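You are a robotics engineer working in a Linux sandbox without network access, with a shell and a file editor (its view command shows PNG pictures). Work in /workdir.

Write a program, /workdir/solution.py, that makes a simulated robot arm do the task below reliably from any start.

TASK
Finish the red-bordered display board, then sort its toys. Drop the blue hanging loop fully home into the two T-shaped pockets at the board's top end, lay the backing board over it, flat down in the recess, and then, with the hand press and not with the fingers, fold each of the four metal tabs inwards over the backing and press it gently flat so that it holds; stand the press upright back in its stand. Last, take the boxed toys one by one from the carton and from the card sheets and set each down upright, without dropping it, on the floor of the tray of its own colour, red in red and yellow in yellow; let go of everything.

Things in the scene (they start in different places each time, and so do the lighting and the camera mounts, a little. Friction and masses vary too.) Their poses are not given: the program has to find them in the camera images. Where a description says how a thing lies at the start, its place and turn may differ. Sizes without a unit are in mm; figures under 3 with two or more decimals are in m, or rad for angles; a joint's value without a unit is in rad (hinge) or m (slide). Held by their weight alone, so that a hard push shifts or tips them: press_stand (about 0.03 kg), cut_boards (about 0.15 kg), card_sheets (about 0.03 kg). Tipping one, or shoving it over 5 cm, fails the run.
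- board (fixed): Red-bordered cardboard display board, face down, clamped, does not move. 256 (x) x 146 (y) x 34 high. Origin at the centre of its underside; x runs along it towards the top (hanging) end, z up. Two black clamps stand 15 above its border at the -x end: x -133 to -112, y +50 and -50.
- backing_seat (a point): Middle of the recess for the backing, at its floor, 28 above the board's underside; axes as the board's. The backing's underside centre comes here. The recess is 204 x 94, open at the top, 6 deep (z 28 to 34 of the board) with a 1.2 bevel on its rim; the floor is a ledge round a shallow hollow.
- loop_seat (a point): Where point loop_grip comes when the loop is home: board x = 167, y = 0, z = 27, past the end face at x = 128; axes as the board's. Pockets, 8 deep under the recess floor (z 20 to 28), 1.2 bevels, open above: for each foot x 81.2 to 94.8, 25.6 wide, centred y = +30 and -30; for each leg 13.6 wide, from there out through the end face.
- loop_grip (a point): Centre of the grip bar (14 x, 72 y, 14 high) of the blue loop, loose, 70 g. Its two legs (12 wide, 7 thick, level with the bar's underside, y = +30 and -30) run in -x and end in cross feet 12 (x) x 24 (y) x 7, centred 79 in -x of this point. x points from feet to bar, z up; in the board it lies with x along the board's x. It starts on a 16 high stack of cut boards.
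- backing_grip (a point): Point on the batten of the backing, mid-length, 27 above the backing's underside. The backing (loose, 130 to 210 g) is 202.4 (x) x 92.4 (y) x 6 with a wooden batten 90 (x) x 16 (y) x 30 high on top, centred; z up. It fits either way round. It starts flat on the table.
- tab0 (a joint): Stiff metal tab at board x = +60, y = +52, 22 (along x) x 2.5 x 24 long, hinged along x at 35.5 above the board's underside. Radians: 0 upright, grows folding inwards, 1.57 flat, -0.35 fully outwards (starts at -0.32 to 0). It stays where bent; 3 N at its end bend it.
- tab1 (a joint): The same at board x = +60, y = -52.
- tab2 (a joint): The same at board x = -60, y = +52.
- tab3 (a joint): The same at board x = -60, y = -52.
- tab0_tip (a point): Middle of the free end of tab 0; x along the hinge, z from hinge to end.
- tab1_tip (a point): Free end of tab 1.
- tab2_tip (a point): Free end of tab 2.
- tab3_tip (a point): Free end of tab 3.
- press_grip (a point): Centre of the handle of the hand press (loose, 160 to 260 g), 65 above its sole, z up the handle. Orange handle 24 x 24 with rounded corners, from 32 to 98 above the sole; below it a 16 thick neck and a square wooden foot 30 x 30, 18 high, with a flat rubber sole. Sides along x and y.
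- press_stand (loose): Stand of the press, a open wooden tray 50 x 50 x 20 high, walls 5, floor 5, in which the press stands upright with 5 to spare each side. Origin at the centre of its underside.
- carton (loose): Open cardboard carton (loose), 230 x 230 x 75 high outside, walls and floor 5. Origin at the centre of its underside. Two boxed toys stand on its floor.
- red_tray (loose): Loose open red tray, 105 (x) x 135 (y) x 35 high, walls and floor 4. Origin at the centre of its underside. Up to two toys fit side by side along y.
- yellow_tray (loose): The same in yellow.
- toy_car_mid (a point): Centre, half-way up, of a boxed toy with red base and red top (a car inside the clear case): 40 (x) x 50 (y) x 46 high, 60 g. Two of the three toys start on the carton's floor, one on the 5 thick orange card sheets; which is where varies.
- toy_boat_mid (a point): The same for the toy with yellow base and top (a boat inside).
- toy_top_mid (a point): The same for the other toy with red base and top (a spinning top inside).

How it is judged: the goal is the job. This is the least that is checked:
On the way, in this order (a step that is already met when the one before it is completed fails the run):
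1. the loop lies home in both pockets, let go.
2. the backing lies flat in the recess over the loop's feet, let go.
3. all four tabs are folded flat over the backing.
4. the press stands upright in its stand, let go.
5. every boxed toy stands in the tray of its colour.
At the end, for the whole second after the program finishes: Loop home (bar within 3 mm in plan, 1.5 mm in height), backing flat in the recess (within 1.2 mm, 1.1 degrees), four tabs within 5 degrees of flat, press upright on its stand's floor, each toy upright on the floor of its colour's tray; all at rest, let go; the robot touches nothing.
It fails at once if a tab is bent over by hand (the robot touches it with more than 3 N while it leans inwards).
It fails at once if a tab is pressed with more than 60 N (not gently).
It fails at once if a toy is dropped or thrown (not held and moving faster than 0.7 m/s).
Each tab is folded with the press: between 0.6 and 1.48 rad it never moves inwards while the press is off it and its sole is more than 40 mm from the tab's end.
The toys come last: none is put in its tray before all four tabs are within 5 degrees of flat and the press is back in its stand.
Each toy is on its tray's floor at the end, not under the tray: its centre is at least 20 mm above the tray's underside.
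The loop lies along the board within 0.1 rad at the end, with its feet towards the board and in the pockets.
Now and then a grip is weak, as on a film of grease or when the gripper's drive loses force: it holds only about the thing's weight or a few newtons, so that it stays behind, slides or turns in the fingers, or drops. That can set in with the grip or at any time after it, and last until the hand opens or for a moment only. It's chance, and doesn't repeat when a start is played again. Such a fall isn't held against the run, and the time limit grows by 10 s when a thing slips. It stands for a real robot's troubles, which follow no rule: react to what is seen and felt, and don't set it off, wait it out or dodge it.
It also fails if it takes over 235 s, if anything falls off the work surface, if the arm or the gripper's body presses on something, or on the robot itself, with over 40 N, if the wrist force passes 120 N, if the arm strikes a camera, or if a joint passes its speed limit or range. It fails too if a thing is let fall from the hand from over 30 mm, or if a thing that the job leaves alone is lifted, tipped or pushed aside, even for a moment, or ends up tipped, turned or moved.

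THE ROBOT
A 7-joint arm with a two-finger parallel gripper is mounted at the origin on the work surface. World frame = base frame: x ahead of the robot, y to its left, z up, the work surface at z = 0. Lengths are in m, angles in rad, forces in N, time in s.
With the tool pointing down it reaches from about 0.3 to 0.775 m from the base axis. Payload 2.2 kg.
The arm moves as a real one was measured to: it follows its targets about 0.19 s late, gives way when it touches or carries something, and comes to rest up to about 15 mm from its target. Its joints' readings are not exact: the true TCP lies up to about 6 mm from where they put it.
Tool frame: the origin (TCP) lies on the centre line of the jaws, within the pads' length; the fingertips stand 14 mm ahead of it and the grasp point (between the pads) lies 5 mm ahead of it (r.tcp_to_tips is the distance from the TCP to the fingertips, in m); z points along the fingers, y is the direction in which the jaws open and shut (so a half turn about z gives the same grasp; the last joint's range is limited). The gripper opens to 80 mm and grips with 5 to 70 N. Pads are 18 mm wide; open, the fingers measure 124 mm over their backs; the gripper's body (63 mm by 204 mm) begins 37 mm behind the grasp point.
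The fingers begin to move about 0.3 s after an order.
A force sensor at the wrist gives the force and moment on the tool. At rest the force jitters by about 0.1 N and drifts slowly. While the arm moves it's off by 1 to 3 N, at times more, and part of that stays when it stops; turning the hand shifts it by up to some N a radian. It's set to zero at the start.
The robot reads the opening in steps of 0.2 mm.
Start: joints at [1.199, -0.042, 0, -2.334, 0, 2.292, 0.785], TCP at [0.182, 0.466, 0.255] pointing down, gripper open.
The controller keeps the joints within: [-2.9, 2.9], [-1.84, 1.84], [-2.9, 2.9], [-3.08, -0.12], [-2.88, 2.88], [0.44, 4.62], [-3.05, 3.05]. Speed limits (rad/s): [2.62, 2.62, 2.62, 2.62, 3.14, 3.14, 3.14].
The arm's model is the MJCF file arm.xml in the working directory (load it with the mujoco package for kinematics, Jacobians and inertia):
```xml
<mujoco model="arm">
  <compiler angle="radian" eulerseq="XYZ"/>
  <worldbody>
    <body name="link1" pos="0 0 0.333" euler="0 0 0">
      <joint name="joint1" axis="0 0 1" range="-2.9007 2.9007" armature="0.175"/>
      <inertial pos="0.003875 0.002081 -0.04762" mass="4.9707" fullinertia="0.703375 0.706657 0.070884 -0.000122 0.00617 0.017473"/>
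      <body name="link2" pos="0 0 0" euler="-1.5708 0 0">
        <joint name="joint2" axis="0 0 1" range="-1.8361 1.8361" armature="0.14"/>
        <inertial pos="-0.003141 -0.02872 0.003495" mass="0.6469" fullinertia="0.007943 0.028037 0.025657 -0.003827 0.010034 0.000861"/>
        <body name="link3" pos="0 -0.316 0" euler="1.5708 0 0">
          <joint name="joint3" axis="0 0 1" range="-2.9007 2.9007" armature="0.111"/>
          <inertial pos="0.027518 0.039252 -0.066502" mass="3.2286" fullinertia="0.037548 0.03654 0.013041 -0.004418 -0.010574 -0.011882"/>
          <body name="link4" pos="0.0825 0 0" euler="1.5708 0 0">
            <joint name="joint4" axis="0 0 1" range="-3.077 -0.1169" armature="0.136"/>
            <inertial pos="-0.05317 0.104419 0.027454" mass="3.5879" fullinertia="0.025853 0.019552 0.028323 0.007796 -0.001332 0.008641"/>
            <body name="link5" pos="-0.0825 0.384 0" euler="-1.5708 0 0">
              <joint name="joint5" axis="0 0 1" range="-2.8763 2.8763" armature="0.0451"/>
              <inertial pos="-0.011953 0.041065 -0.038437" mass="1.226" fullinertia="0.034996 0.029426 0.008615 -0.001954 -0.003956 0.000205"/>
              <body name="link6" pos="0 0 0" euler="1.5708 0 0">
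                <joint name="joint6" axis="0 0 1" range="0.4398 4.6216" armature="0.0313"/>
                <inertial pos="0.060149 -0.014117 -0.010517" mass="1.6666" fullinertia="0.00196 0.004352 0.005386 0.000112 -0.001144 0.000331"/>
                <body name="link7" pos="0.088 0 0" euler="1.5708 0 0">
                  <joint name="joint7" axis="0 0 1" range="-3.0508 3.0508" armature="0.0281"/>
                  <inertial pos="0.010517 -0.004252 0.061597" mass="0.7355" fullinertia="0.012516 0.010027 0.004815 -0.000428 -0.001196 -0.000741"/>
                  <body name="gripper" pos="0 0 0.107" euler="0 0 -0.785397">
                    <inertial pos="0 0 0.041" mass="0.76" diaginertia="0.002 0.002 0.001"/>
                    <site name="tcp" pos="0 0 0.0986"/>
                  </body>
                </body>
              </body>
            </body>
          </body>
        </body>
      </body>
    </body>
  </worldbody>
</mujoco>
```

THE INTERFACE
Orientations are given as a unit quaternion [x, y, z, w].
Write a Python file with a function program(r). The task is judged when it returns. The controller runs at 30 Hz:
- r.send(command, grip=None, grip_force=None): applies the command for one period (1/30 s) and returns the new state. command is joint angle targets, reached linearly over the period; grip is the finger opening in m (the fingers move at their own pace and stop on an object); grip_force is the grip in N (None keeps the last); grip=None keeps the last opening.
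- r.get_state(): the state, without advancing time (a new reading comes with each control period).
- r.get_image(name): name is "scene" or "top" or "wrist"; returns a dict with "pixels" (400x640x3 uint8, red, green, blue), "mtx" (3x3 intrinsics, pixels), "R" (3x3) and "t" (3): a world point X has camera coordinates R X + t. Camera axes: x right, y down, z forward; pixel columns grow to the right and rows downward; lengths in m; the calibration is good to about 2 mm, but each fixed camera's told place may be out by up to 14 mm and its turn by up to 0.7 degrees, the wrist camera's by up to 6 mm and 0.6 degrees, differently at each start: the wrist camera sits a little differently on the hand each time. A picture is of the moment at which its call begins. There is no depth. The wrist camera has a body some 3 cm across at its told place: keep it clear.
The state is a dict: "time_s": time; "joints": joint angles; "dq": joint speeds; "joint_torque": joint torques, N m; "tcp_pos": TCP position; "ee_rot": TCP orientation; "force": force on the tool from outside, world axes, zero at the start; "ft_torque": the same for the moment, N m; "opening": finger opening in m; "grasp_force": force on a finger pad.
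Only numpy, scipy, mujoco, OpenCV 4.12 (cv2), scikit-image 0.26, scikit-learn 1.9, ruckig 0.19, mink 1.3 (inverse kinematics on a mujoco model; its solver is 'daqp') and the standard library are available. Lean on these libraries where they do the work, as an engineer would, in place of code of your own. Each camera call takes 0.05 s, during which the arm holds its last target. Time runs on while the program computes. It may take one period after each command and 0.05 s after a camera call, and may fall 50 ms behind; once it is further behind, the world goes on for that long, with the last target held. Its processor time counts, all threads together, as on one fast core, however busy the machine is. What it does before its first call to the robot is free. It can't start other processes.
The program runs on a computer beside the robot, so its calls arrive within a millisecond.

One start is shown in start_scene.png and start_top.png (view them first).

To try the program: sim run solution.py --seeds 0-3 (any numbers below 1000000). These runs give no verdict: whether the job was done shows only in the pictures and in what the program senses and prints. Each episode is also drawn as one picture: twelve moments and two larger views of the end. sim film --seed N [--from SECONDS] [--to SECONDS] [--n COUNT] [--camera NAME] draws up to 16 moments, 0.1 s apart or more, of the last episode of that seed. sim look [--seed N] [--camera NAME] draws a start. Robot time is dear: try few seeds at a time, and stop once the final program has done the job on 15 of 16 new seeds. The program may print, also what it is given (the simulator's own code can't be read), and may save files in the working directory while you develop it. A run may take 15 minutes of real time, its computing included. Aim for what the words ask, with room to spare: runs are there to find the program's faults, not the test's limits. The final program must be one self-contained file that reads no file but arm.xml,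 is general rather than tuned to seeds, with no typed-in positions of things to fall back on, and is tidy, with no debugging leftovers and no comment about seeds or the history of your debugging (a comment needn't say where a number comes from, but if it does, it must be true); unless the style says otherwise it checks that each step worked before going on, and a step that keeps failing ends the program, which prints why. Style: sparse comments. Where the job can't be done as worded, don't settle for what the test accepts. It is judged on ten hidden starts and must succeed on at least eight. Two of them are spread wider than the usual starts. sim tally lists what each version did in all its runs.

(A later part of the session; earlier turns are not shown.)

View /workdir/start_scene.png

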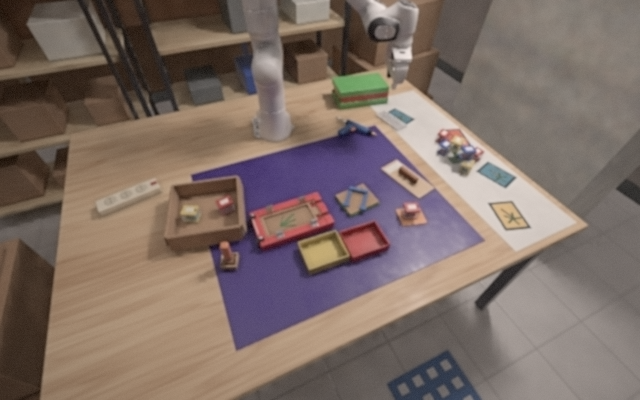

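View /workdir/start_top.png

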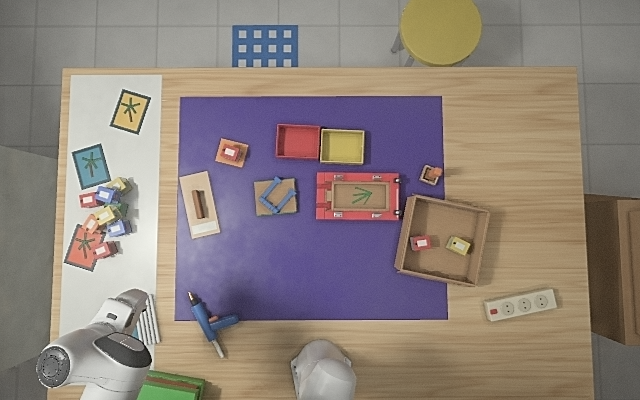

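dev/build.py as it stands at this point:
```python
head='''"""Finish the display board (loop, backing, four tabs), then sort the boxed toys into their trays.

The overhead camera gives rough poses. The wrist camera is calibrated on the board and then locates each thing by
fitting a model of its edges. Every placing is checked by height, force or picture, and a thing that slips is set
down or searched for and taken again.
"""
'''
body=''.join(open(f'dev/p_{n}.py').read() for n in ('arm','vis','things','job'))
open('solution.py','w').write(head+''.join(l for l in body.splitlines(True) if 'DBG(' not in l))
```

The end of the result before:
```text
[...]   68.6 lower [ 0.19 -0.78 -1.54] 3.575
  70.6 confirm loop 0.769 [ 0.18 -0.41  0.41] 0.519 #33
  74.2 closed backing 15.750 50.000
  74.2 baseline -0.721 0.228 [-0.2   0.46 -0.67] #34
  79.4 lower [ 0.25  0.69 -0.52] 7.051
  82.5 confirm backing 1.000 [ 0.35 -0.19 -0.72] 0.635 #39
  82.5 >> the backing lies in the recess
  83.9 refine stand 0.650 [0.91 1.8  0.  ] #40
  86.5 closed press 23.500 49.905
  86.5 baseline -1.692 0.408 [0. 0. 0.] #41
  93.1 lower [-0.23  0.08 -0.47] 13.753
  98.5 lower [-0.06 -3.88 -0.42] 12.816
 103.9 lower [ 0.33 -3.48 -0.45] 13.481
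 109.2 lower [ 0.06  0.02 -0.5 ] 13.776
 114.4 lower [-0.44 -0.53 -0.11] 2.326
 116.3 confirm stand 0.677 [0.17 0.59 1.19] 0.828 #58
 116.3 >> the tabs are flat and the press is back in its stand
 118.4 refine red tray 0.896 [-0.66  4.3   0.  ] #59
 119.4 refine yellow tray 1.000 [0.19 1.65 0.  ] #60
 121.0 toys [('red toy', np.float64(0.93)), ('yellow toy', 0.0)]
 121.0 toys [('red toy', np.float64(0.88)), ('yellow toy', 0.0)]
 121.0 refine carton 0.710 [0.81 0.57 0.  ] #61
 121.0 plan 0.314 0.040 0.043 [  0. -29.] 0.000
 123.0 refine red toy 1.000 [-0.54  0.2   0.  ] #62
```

```bash
cd /workdir; python dev/build.py; python -m pyflakes solution.py; awk 'length>120' solution.py; sim run solution.py --seeds 200-203; sim run solution.py --seeds 204-207
```

```text
seed 200: ran (122.26 s, 2.42 s of it while the program computed)
  peaks (forces smoothed over 0.04 s; joint_speed as a share of its limit): {'wrist_N': 14.25, 'joint_speed': 0.52}
  printed:
     21.1 s: the loop is home
     27.4 s: the grip on the backing is weak
     42.4 s: the backing lies in the recess
     77.1 s: the tabs are flat and the press is back in its stand
     94.2 s: a red toy stands in its tray
    106.0 s: a yellow toy stands in its tray
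    120.6 s: a red toy stands in its tray
    121.0 s: done
seed 201: ran (114.43 s, 2.63 s of it while the program computed)
  peaks (forces smoothed over 0.04 s; joint_speed as a share of its limit): {'wrist_N': 14.6, 'joint_speed': 0.61}
  printed:
     21.4 s: the loop is home
     35.9 s: the backing lies in the recess
     70.2 s: the tabs are flat and the press is back in its stand
     87.7 s: a red toy stands in its tray
     99.0 s: a red toy stands in its tray
    112.8 s: a yellow toy stands in its tray
    113.1 s: done
seed 202: ran (121.37 s, 2.58 s of it while the program computed)
  peaks (forces smoothed over 0.04 s; joint_speed as a share of its limit): {'wrist_N': 14.25, 'joint_speed': 0.58}
  printed:
     14.9 s: the grip on the loop is weak
     28.4 s: the loop is home
     43.0 s: the backing lies in the recess
     77.1 s: the tabs are flat and the press is back in its stand
     94.2 s: a red toy stands in its tray
    106.0 s: a yellow toy stands in its tray
    119.7 s: a red toy stands in its tray
    120.1 s: done
seed 203: ran (120.54 s, 2.64 s of it while the program computed)
  peaks (forces smoothed over 0.04 s; joint_speed as a share of its limit): {'wrist_N': 14.35, 'joint_speed': 0.61}
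  printed:
     21.2 s: the loop is home
     36.7 s: the backing lies in the recess
     70.7 s: the tabs are flat and the press is back in its stand
     87.3 s: a red toy stands in its tray
     91.9 s: the grip on the red toy is weak
    105.7 s: a red toy stands in its tray
    118.9 s: a yellow toy stands in its tray
    119.2 s: done
seed 200 drawn, picture: /workdir/pics/film_46_200.png
seed 201 drawn, picture: /workdir/pics/film_46_201.png
seed 202 drawn, picture: /workdir/pics/film_46_202.png
seed 203 drawn, picture: /workdir/pics/film_46_203.png
4 run
seed 204: ran (127.79 s, 3.38 s of it while the program computed)
  peaks (forces smoothed over 0.04 s; joint_speed as a share of its limit): {'wrist_N': 14.66, 'joint_speed': 0.53}
  printed:
     21.9 s: the loop is home
     36.3 s: the backing lies in the recess
     70.2 s: the tabs are flat and the press is back in its stand
     87.3 s: a red toy stands in its tray
     92.0 s: the grip on the red toy is weak
    106.0 s: a red toy stands in its tray
    112.9 s: the grip on the yellow toy is weak
    126.1 s: a yellow toy stands in its tray
    126.5 s: done
seed 205: ran (115.51 s, 3.56 s of it while the program computed)
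  peaks (forces smoothed over 0.04 s; joint_speed as a share of its limit): {'wrist_N': 14.27, 'joint_speed': 0.57}
  printed:
     22.2 s: the loop is home
     37.8 s: the backing lies in the recess
     72.3 s: the tabs are flat and the press is back in its stand
     89.1 s: a red toy stands in its tray
    101.1 s: a yellow toy stands in its tray
    113.9 s: a red toy stands in its tray
    114.2 s: done
seed 206: ran (116.07 s, 3.26 s of it while the program computed)
  peaks (forces smoothed over 0.04 s; joint_speed as a share of its limit): {'wrist_N': 14.62, 'joint_speed': 0.56}
  printed:
     23.2 s: the loop is home
     38.4 s: the backing lies in the recess
     72.2 s: the tabs are flat and the press is back in its stand
     89.1 s: a red toy stands in its tray
    100.8 s: a yellow toy stands in its tray
    114.4 s: a red toy stands in its tray
    114.8 s: done
seed 207: ran (126.92 s, 3.03 s of it while the program computed)
  peaks (forces smoothed over 0.04 s; joint_speed as a share of its limit): {'wrist_N': 14.32, 'joint_speed': 0.61}
  printed:
     22.0 s: the loop is home
     36.8 s: the backing lies in the recess
     71.7 s: the tabs are flat and the press is back in its stand
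     80.8 s: the grip on the red toy is weak
     87.5 s: the grip on the red toy is weak
    100.5 s: a red toy stands in its tray
    112.0 s: a yellow toy stands in its tray
    125.3 s: a red toy stands in its tray
    125.6 s: done
seed 204 drawn, picture: /workdir/pics/film_50_204.png
seed 205 drawn, picture: /workdir/pics/film_50_205.png
seed 206 drawn, picture: /workdir/pics/film_50_206.png
seed 207 drawn, picture: /workdir/pics/film_50_207.png
4 run
```

```bash
cd /workdir; cat > dev/ends.py <<'E'
import sys,glob,cv2,numpy as np,os
out=[]
for s in sys.argv[1:]:
    f=max(glob.glob(f'pics/film_*_{s}.png'),key=os.path.getmtime);im=cv2.imread(f)[675:]
    t=cv2.resize(im[90:330,720:1120],None,fx=1.5,fy=1.5,interpolation=cv2.INTER_CUBIC);w=cv2.resize(im[:,:600],(400,360))
    o=np.hstack([w,t]);cv2.putText(o,s,(5,45),0,.9,(0,255,0),2);out.append(o)
cv2.imwrite('m.png',np.vstack([np.hstack(out[i:i+2]) for i in range(0,len(out),2)]))
E
python dev/ends.py 200 201 202 203 204 205 206 207; sim film --seed 201 --from 100 --to 104 --n 1 --camera top; python -c "
import cv2,glob,os;print(cv2.imread(max(glob.glob('pics/part_*'),key=os.path.getmtime)).shape)"
```

View /workdir/m.png

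```text
picture: /workdir/pics/part_3_201.png
(450, 1200, 3)
```

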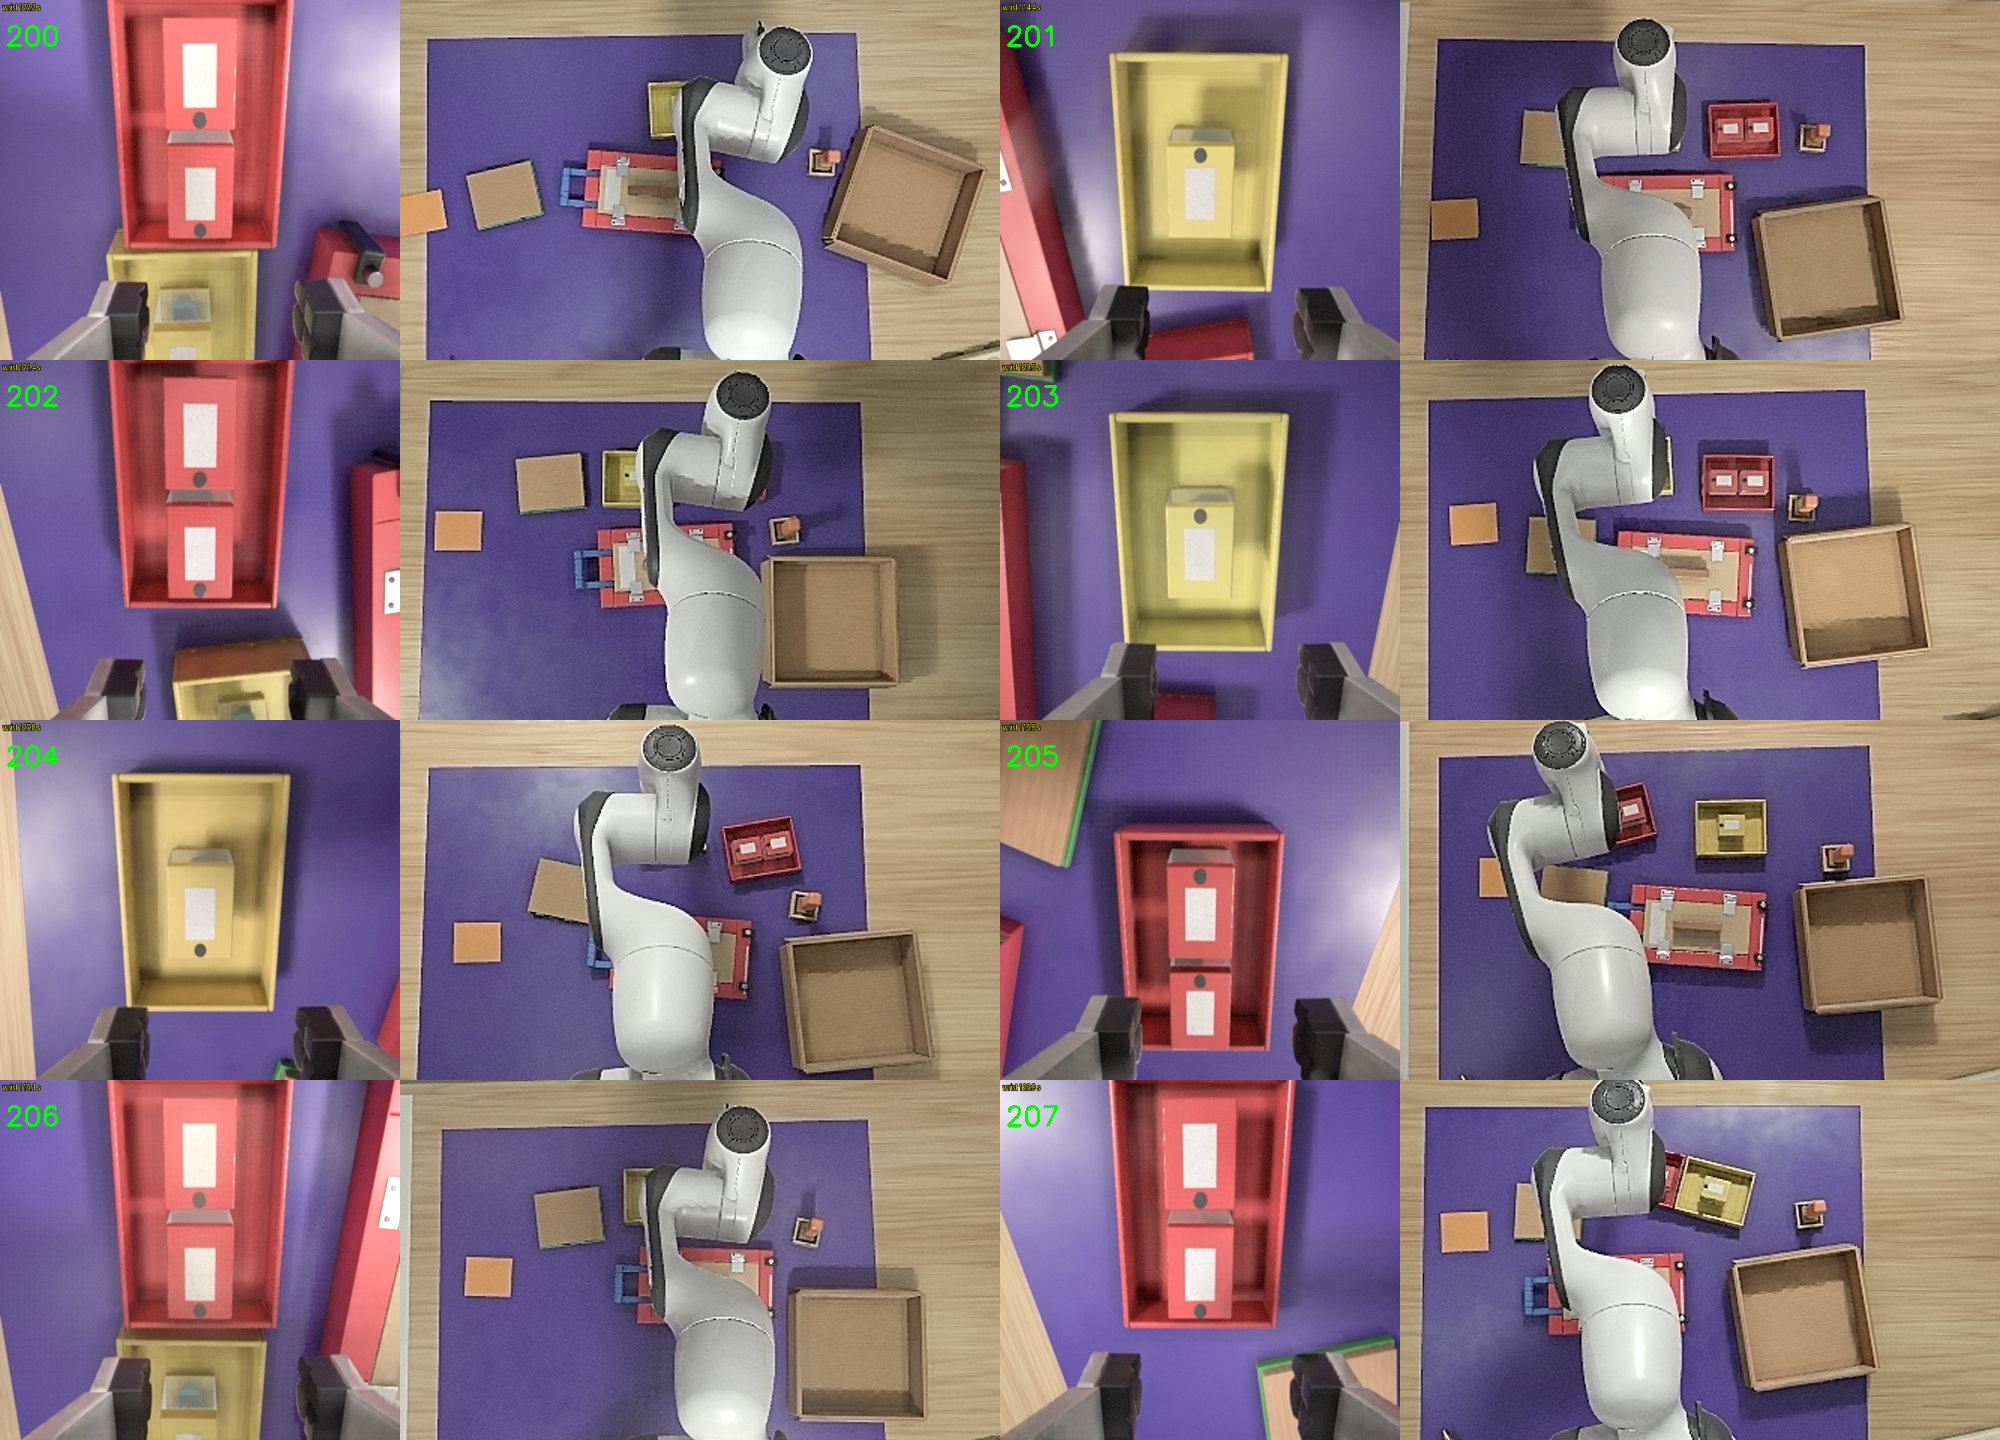

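```bash
cd /workdir; sim run solution.py --seeds 208-211 | grep -v drawn; sim run solution.py --seeds 212-215 | grep -v drawn
```

```text
seed 208: ran (128.21 s, 3.06 s of it while the program computed)
  peaks (forces smoothed over 0.04 s; joint_speed as a share of its limit): {'wrist_N': 14.71, 'joint_speed': 0.53}
  printed:
     22.6 s: the loop is home
     37.1 s: the backing lies in the recess
     71.1 s: the tabs are flat and the press is back in its stand
     87.4 s: a red toy stands in its tray
     92.1 s: the grip on the red toy is weak
     98.9 s: the grip on the red toy is weak
    113.0 s: a red toy stands in its tray
    126.6 s: a yellow toy stands in its tray
    126.9 s: done
seed 209: ran (113.64 s, 1.86 s of it while the program computed)
  peaks (forces smoothed over 0.04 s; joint_speed as a share of its limit): {'wrist_N': 14.24, 'joint_speed': 0.59}
  printed:
     21.7 s: the loop is home
     36.8 s: the backing lies in the recess
     70.7 s: the tabs are flat and the press is back in its stand
     87.0 s: a red toy stands in its tray
     98.5 s: a yellow toy stands in its tray
    112.0 s: a red toy stands in its tray
    112.3 s: done
seed 210: ran (122.41 s, 1.89 s of it while the program computed)
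  peaks (forces smoothed over 0.04 s; joint_speed as a share of its limit): {'wrist_N': 14.58, 'joint_speed': 0.59}
  printed:
     21.3 s: the loop is home
     35.3 s: the backing lies in the recess
     69.4 s: the tabs are flat and the press is back in its stand
     80.0 s: the grip on the red toy is weak
     94.6 s: a red toy stands in its tray
    106.8 s: a yellow toy stands in its tray
    120.8 s: a red toy stands in its tray
    121.1 s: done
seed 211: ran (112.64 s, 2.56 s of it while the program computed)
  peaks (forces smoothed over 0.04 s; joint_speed as a share of its limit): {'wrist_N': 14.58, 'joint_speed': 0.57}
  printed:
     21.4 s: the loop is home
     35.3 s: the backing lies in the recess
     69.5 s: the tabs are flat and the press is back in its stand
     86.0 s: a red toy stands in its tray
     97.5 s: a red toy stands in its tray
    111.0 s: a yellow toy stands in its tray
    111.3 s: done
4 run
seed 212: ran (115.99 s, 2.98 s of it while the program computed)
  peaks (forces smoothed over 0.04 s; joint_speed as a share of its limit): {'wrist_N': 14.31, 'joint_speed': 0.59}
  printed:
     22.7 s: the loop is home
     37.7 s: the backing lies in the recess
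     71.4 s: the tabs are flat and the press is back in its stand
     88.1 s: a red toy stands in its tray
    100.7 s: a red toy stands in its tray
    114.3 s: a yellow toy stands in its tray
    114.7 s: done
seed 213: ran (115.21 s, 1.89 s of it while the program computed)
  peaks (forces smoothed over 0.04 s; joint_speed as a share of its limit): {'wrist_N': 14.23, 'joint_speed': 0.54}
  printed:
     21.2 s: the loop is home
     36.6 s: the backing lies in the recess
     70.4 s: the tabs are flat and the press is back in its stand
     87.1 s: a red toy stands in its tray
    100.0 s: a red toy stands in its tray
    113.6 s: a yellow toy stands in its tray
    113.9 s: done
seed 214: ran (114.09 s, 2.83 s of it while the program computed)
  peaks (forces smoothed over 0.04 s; joint_speed as a share of its limit): {'wrist_N': 14.28, 'joint_speed': 0.61}
  printed:
     22.0 s: the loop is home
     36.7 s: the backing lies in the recess
     70.9 s: the tabs are flat and the press is back in its stand
     87.5 s: a red toy stands in its tray
     99.1 s: a yellow toy stands in its tray
    112.4 s: a red toy stands in its tray
    112.8 s: done
seed 215: ran (112.41 s, 2.36 s of it while the program computed)
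  peaks (forces smoothed over 0.04 s; joint_speed as a share of its limit): {'wrist_N': 14.57, 'joint_speed': 0.58}
  printed:
     20.9 s: the loop is home
     35.5 s: the backing lies in the recess
     69.8 s: the tabs are flat and the press is back in its stand
     86.3 s: a red toy stands in its tray
     97.7 s: a red toy stands in its tray
    110.8 s: a yellow toy stands in its tray
    111.1 s: done
4 run
```

```bash
cd /workdir; python dev/ends.py 208 209 210 211 212 213 214 215; cp m.png m1.png
for p in 200:121.0 201:113.1 202:120.1 203:119.2 204:119.5 205:114.2 206:114.8 207:125.6 208:126.9 209:112.3 210:121.1 211:111.3 212:114.7 213:113.9 214:112.8 215:111.1; do s=${p%:*}; t=$(python -c "print(round(${p#*:}-9.5,1))"); sim film --seed $s --from $t --to $(python -c "print($t+0.2)") --n 1 --camera top >/dev/null; done
python - <<'E'
import cv2,glob,os,numpy as np
out=[]
for s in range(200,216):
    im=cv2.imread(max(glob.glob(f'pics/part_*_{s}.png'),key=os.path.getmtime))
    o=cv2.resize(im[120:280,190:420],None,fx=2.2,fy=2.2,interpolation=cv2.INTER_CUBIC);cv2.putText(o,str(s),(5,25),0,.9,(0,255,0),2);out.append(o)
cv2.imwrite('m.png',np.vstack([np.hstack(out[i:i+4]) for i in range(0,16,4)]))
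E
sim tally | tail -9; grep -n "DBG\|seed" solution.py
```

View /workdir/m1.png

View /workdir/m.png

```text
version 10, dev/dbg.py: 4 runs, on seeds 13-16; peak wrist force 22 N, highest fall 28 mm, largest shift of a thing to be left alone 0 mm
version 11, dev/dbg.py: 4 runs, on seeds 14-17; peak wrist force 14 N, highest fall 61 mm, largest shift of a thing to be left alone 0 mm
version 12, dev/dbg.py: 3 runs, on seeds 14,16-17; peak wrist force 18 N, highest fall 30 mm, largest shift of a thing to be left alone 0 mm
version 13, dev/dbg.py: 4 runs, on seeds 20-23; peak wrist force 15 N, highest fall 0 mm, largest shift of a thing to be left alone 0 mm
version 14, solution.py: 4 runs, on seeds 100-103; peak wrist force 15 N, highest fall 10 mm, largest shift of a thing to be left alone 0 mm
version 15, dev/dbg.py: 1 runs, on seeds 103; peak wrist force 8 N, highest fall 6 mm, largest shift of a thing to be left alone 0 mm
version 16, dev/dbg.py: 1 runs, on seeds 103; peak wrist force 14 N, highest fall 0 mm, largest shift of a thing to be left alone 0 mm
version 17, dev/dbg2.py: 1 runs, on seeds 103; peak wrist force 14 N, highest fall 6 mm, largest shift of a thing to be left alone 0 mm
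version 18, solution.py as it stands: 16 runs, on seeds 200-215; peak wrist force 15 N, highest fall 0 mm, largest shift of a thing to be left alone 0 mm
```

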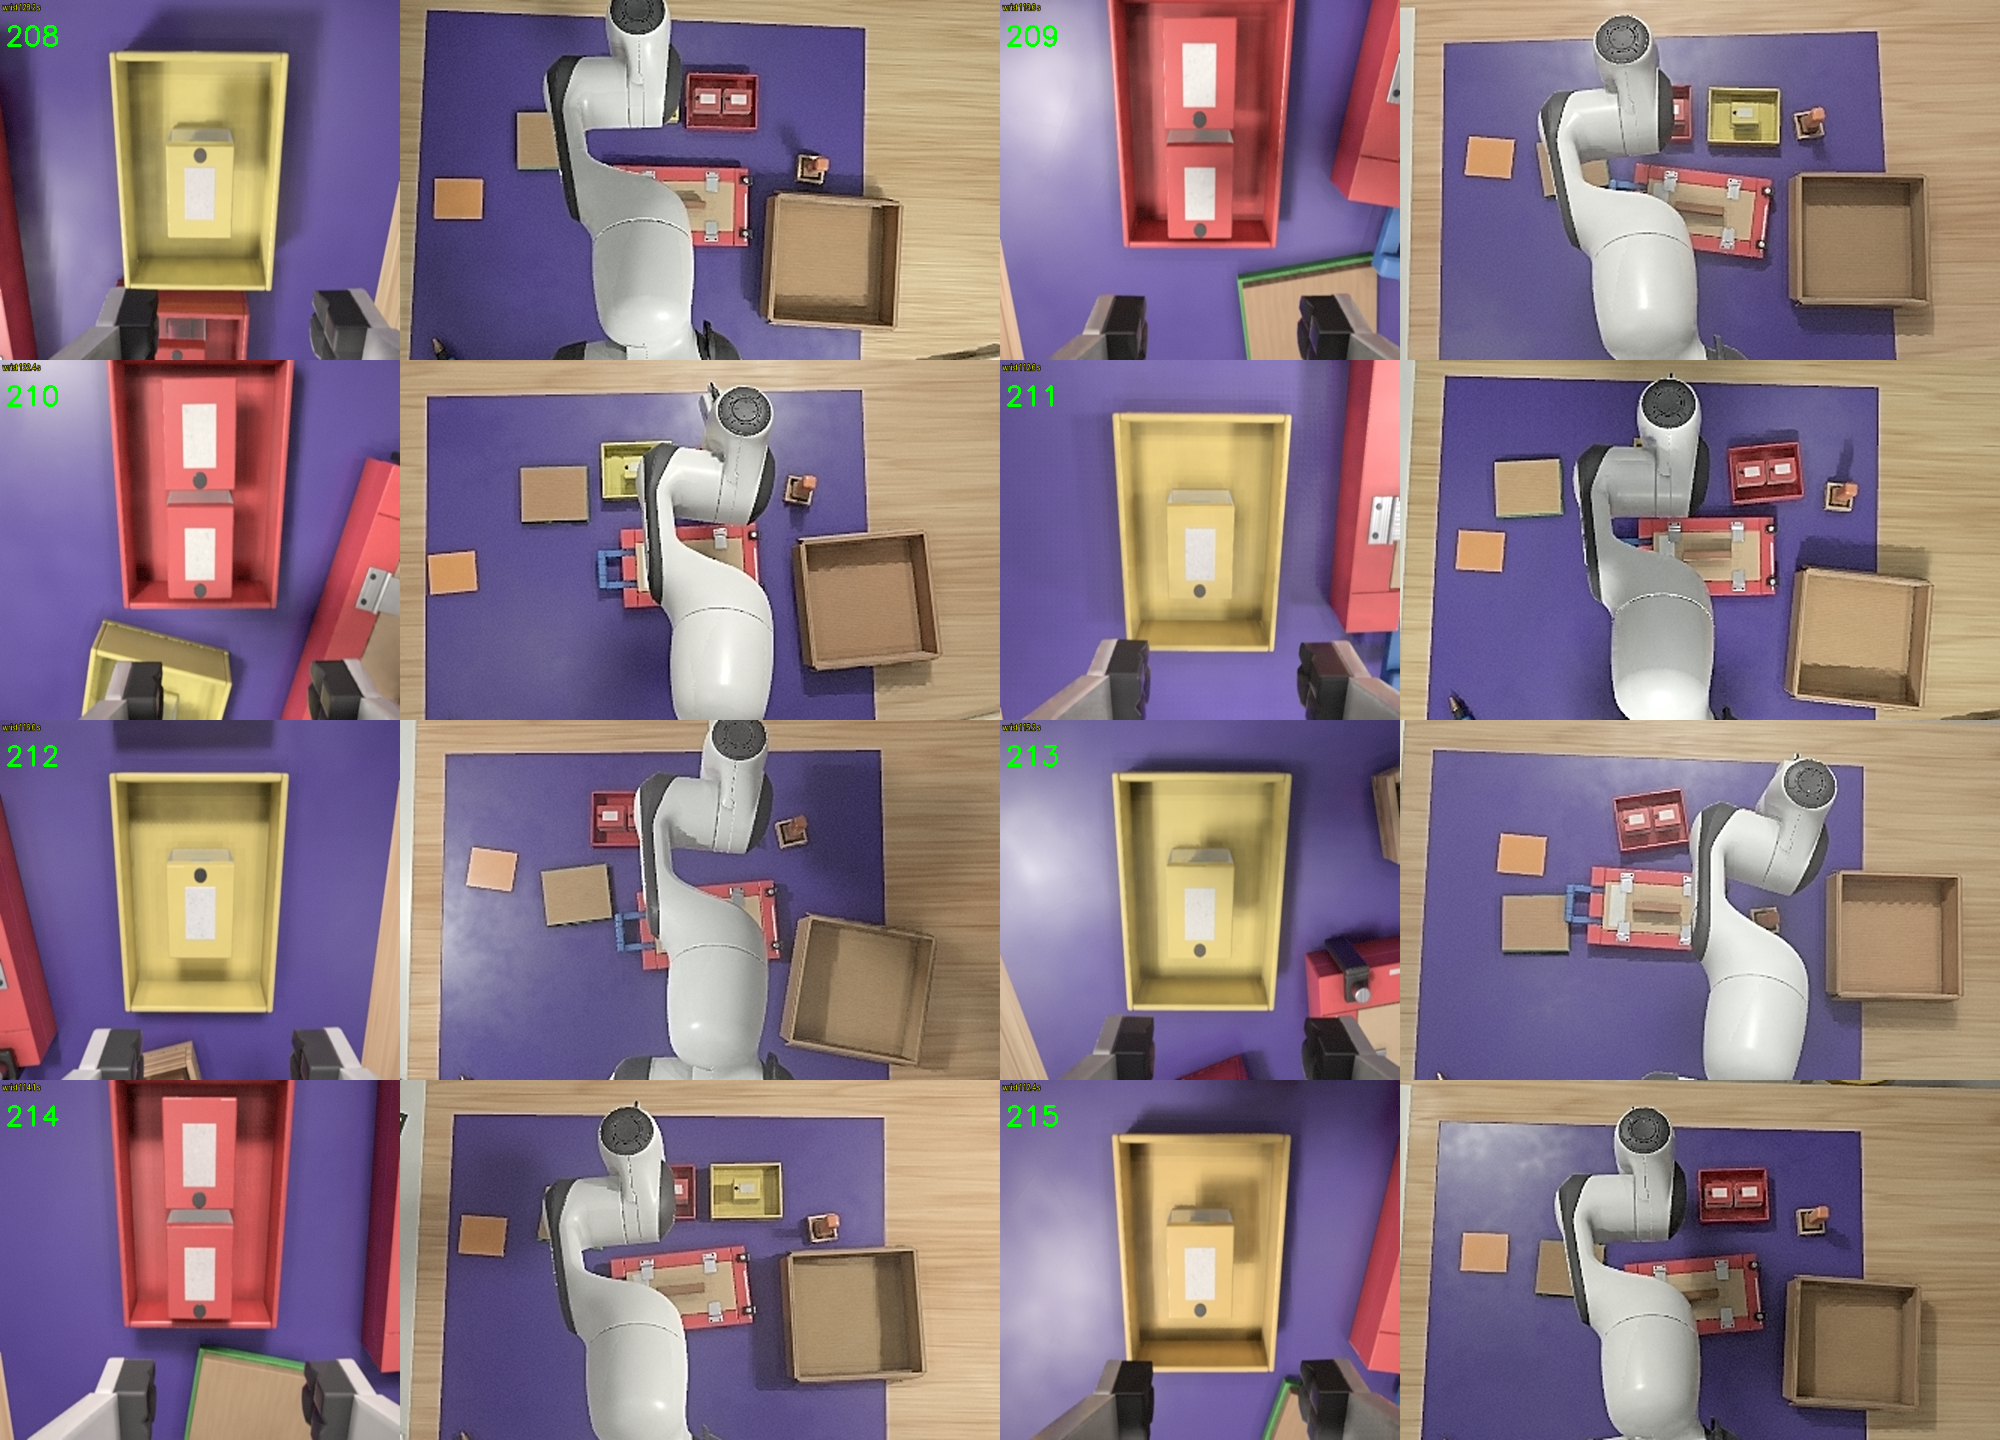

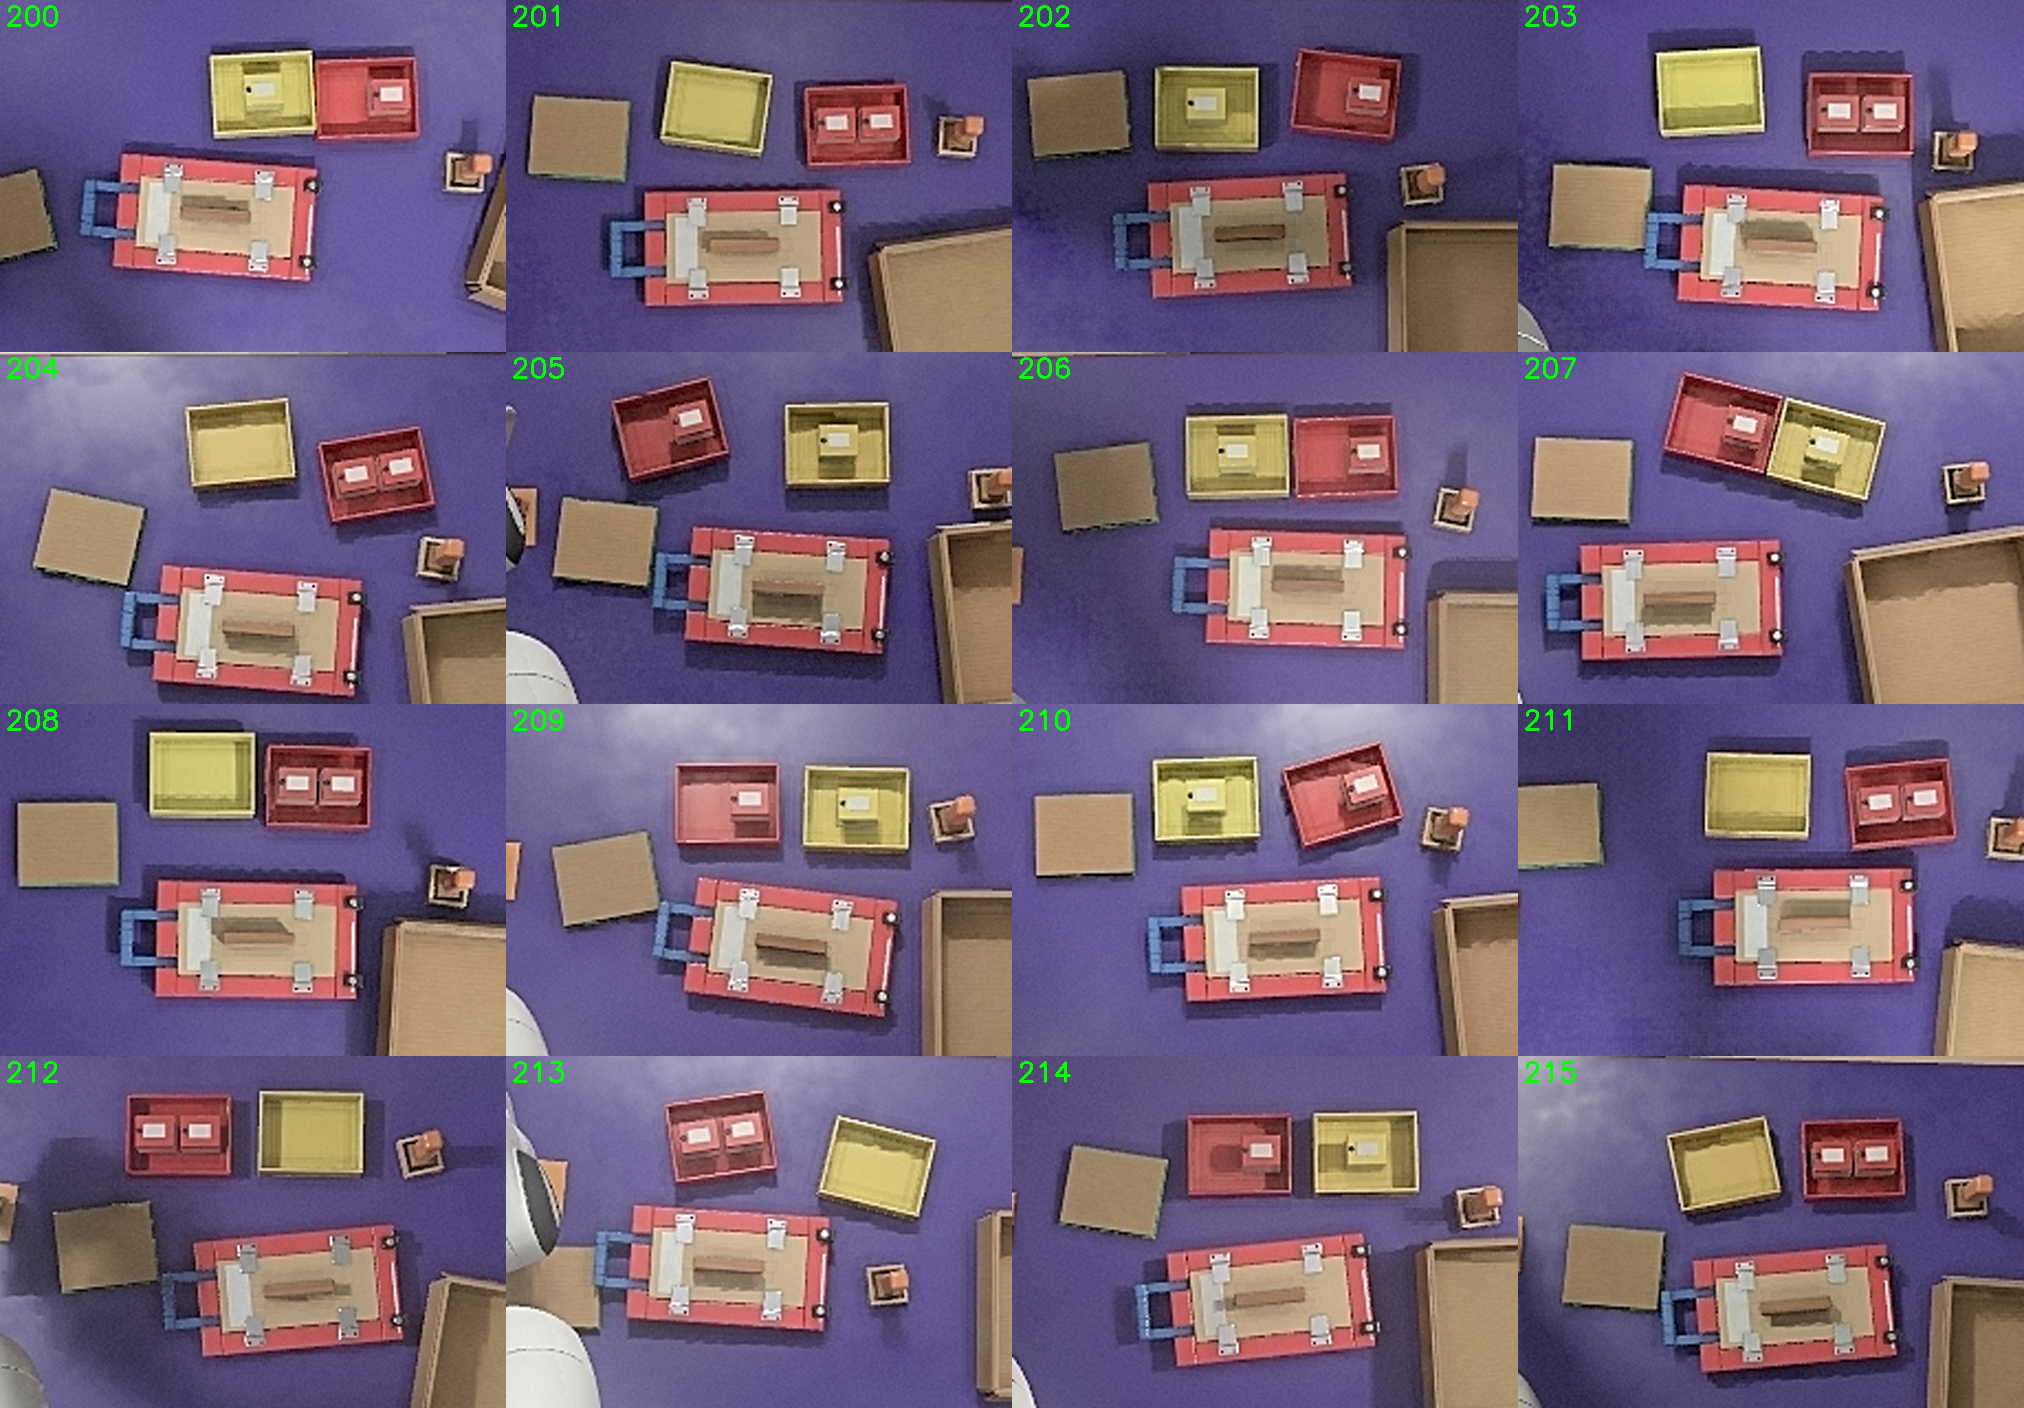

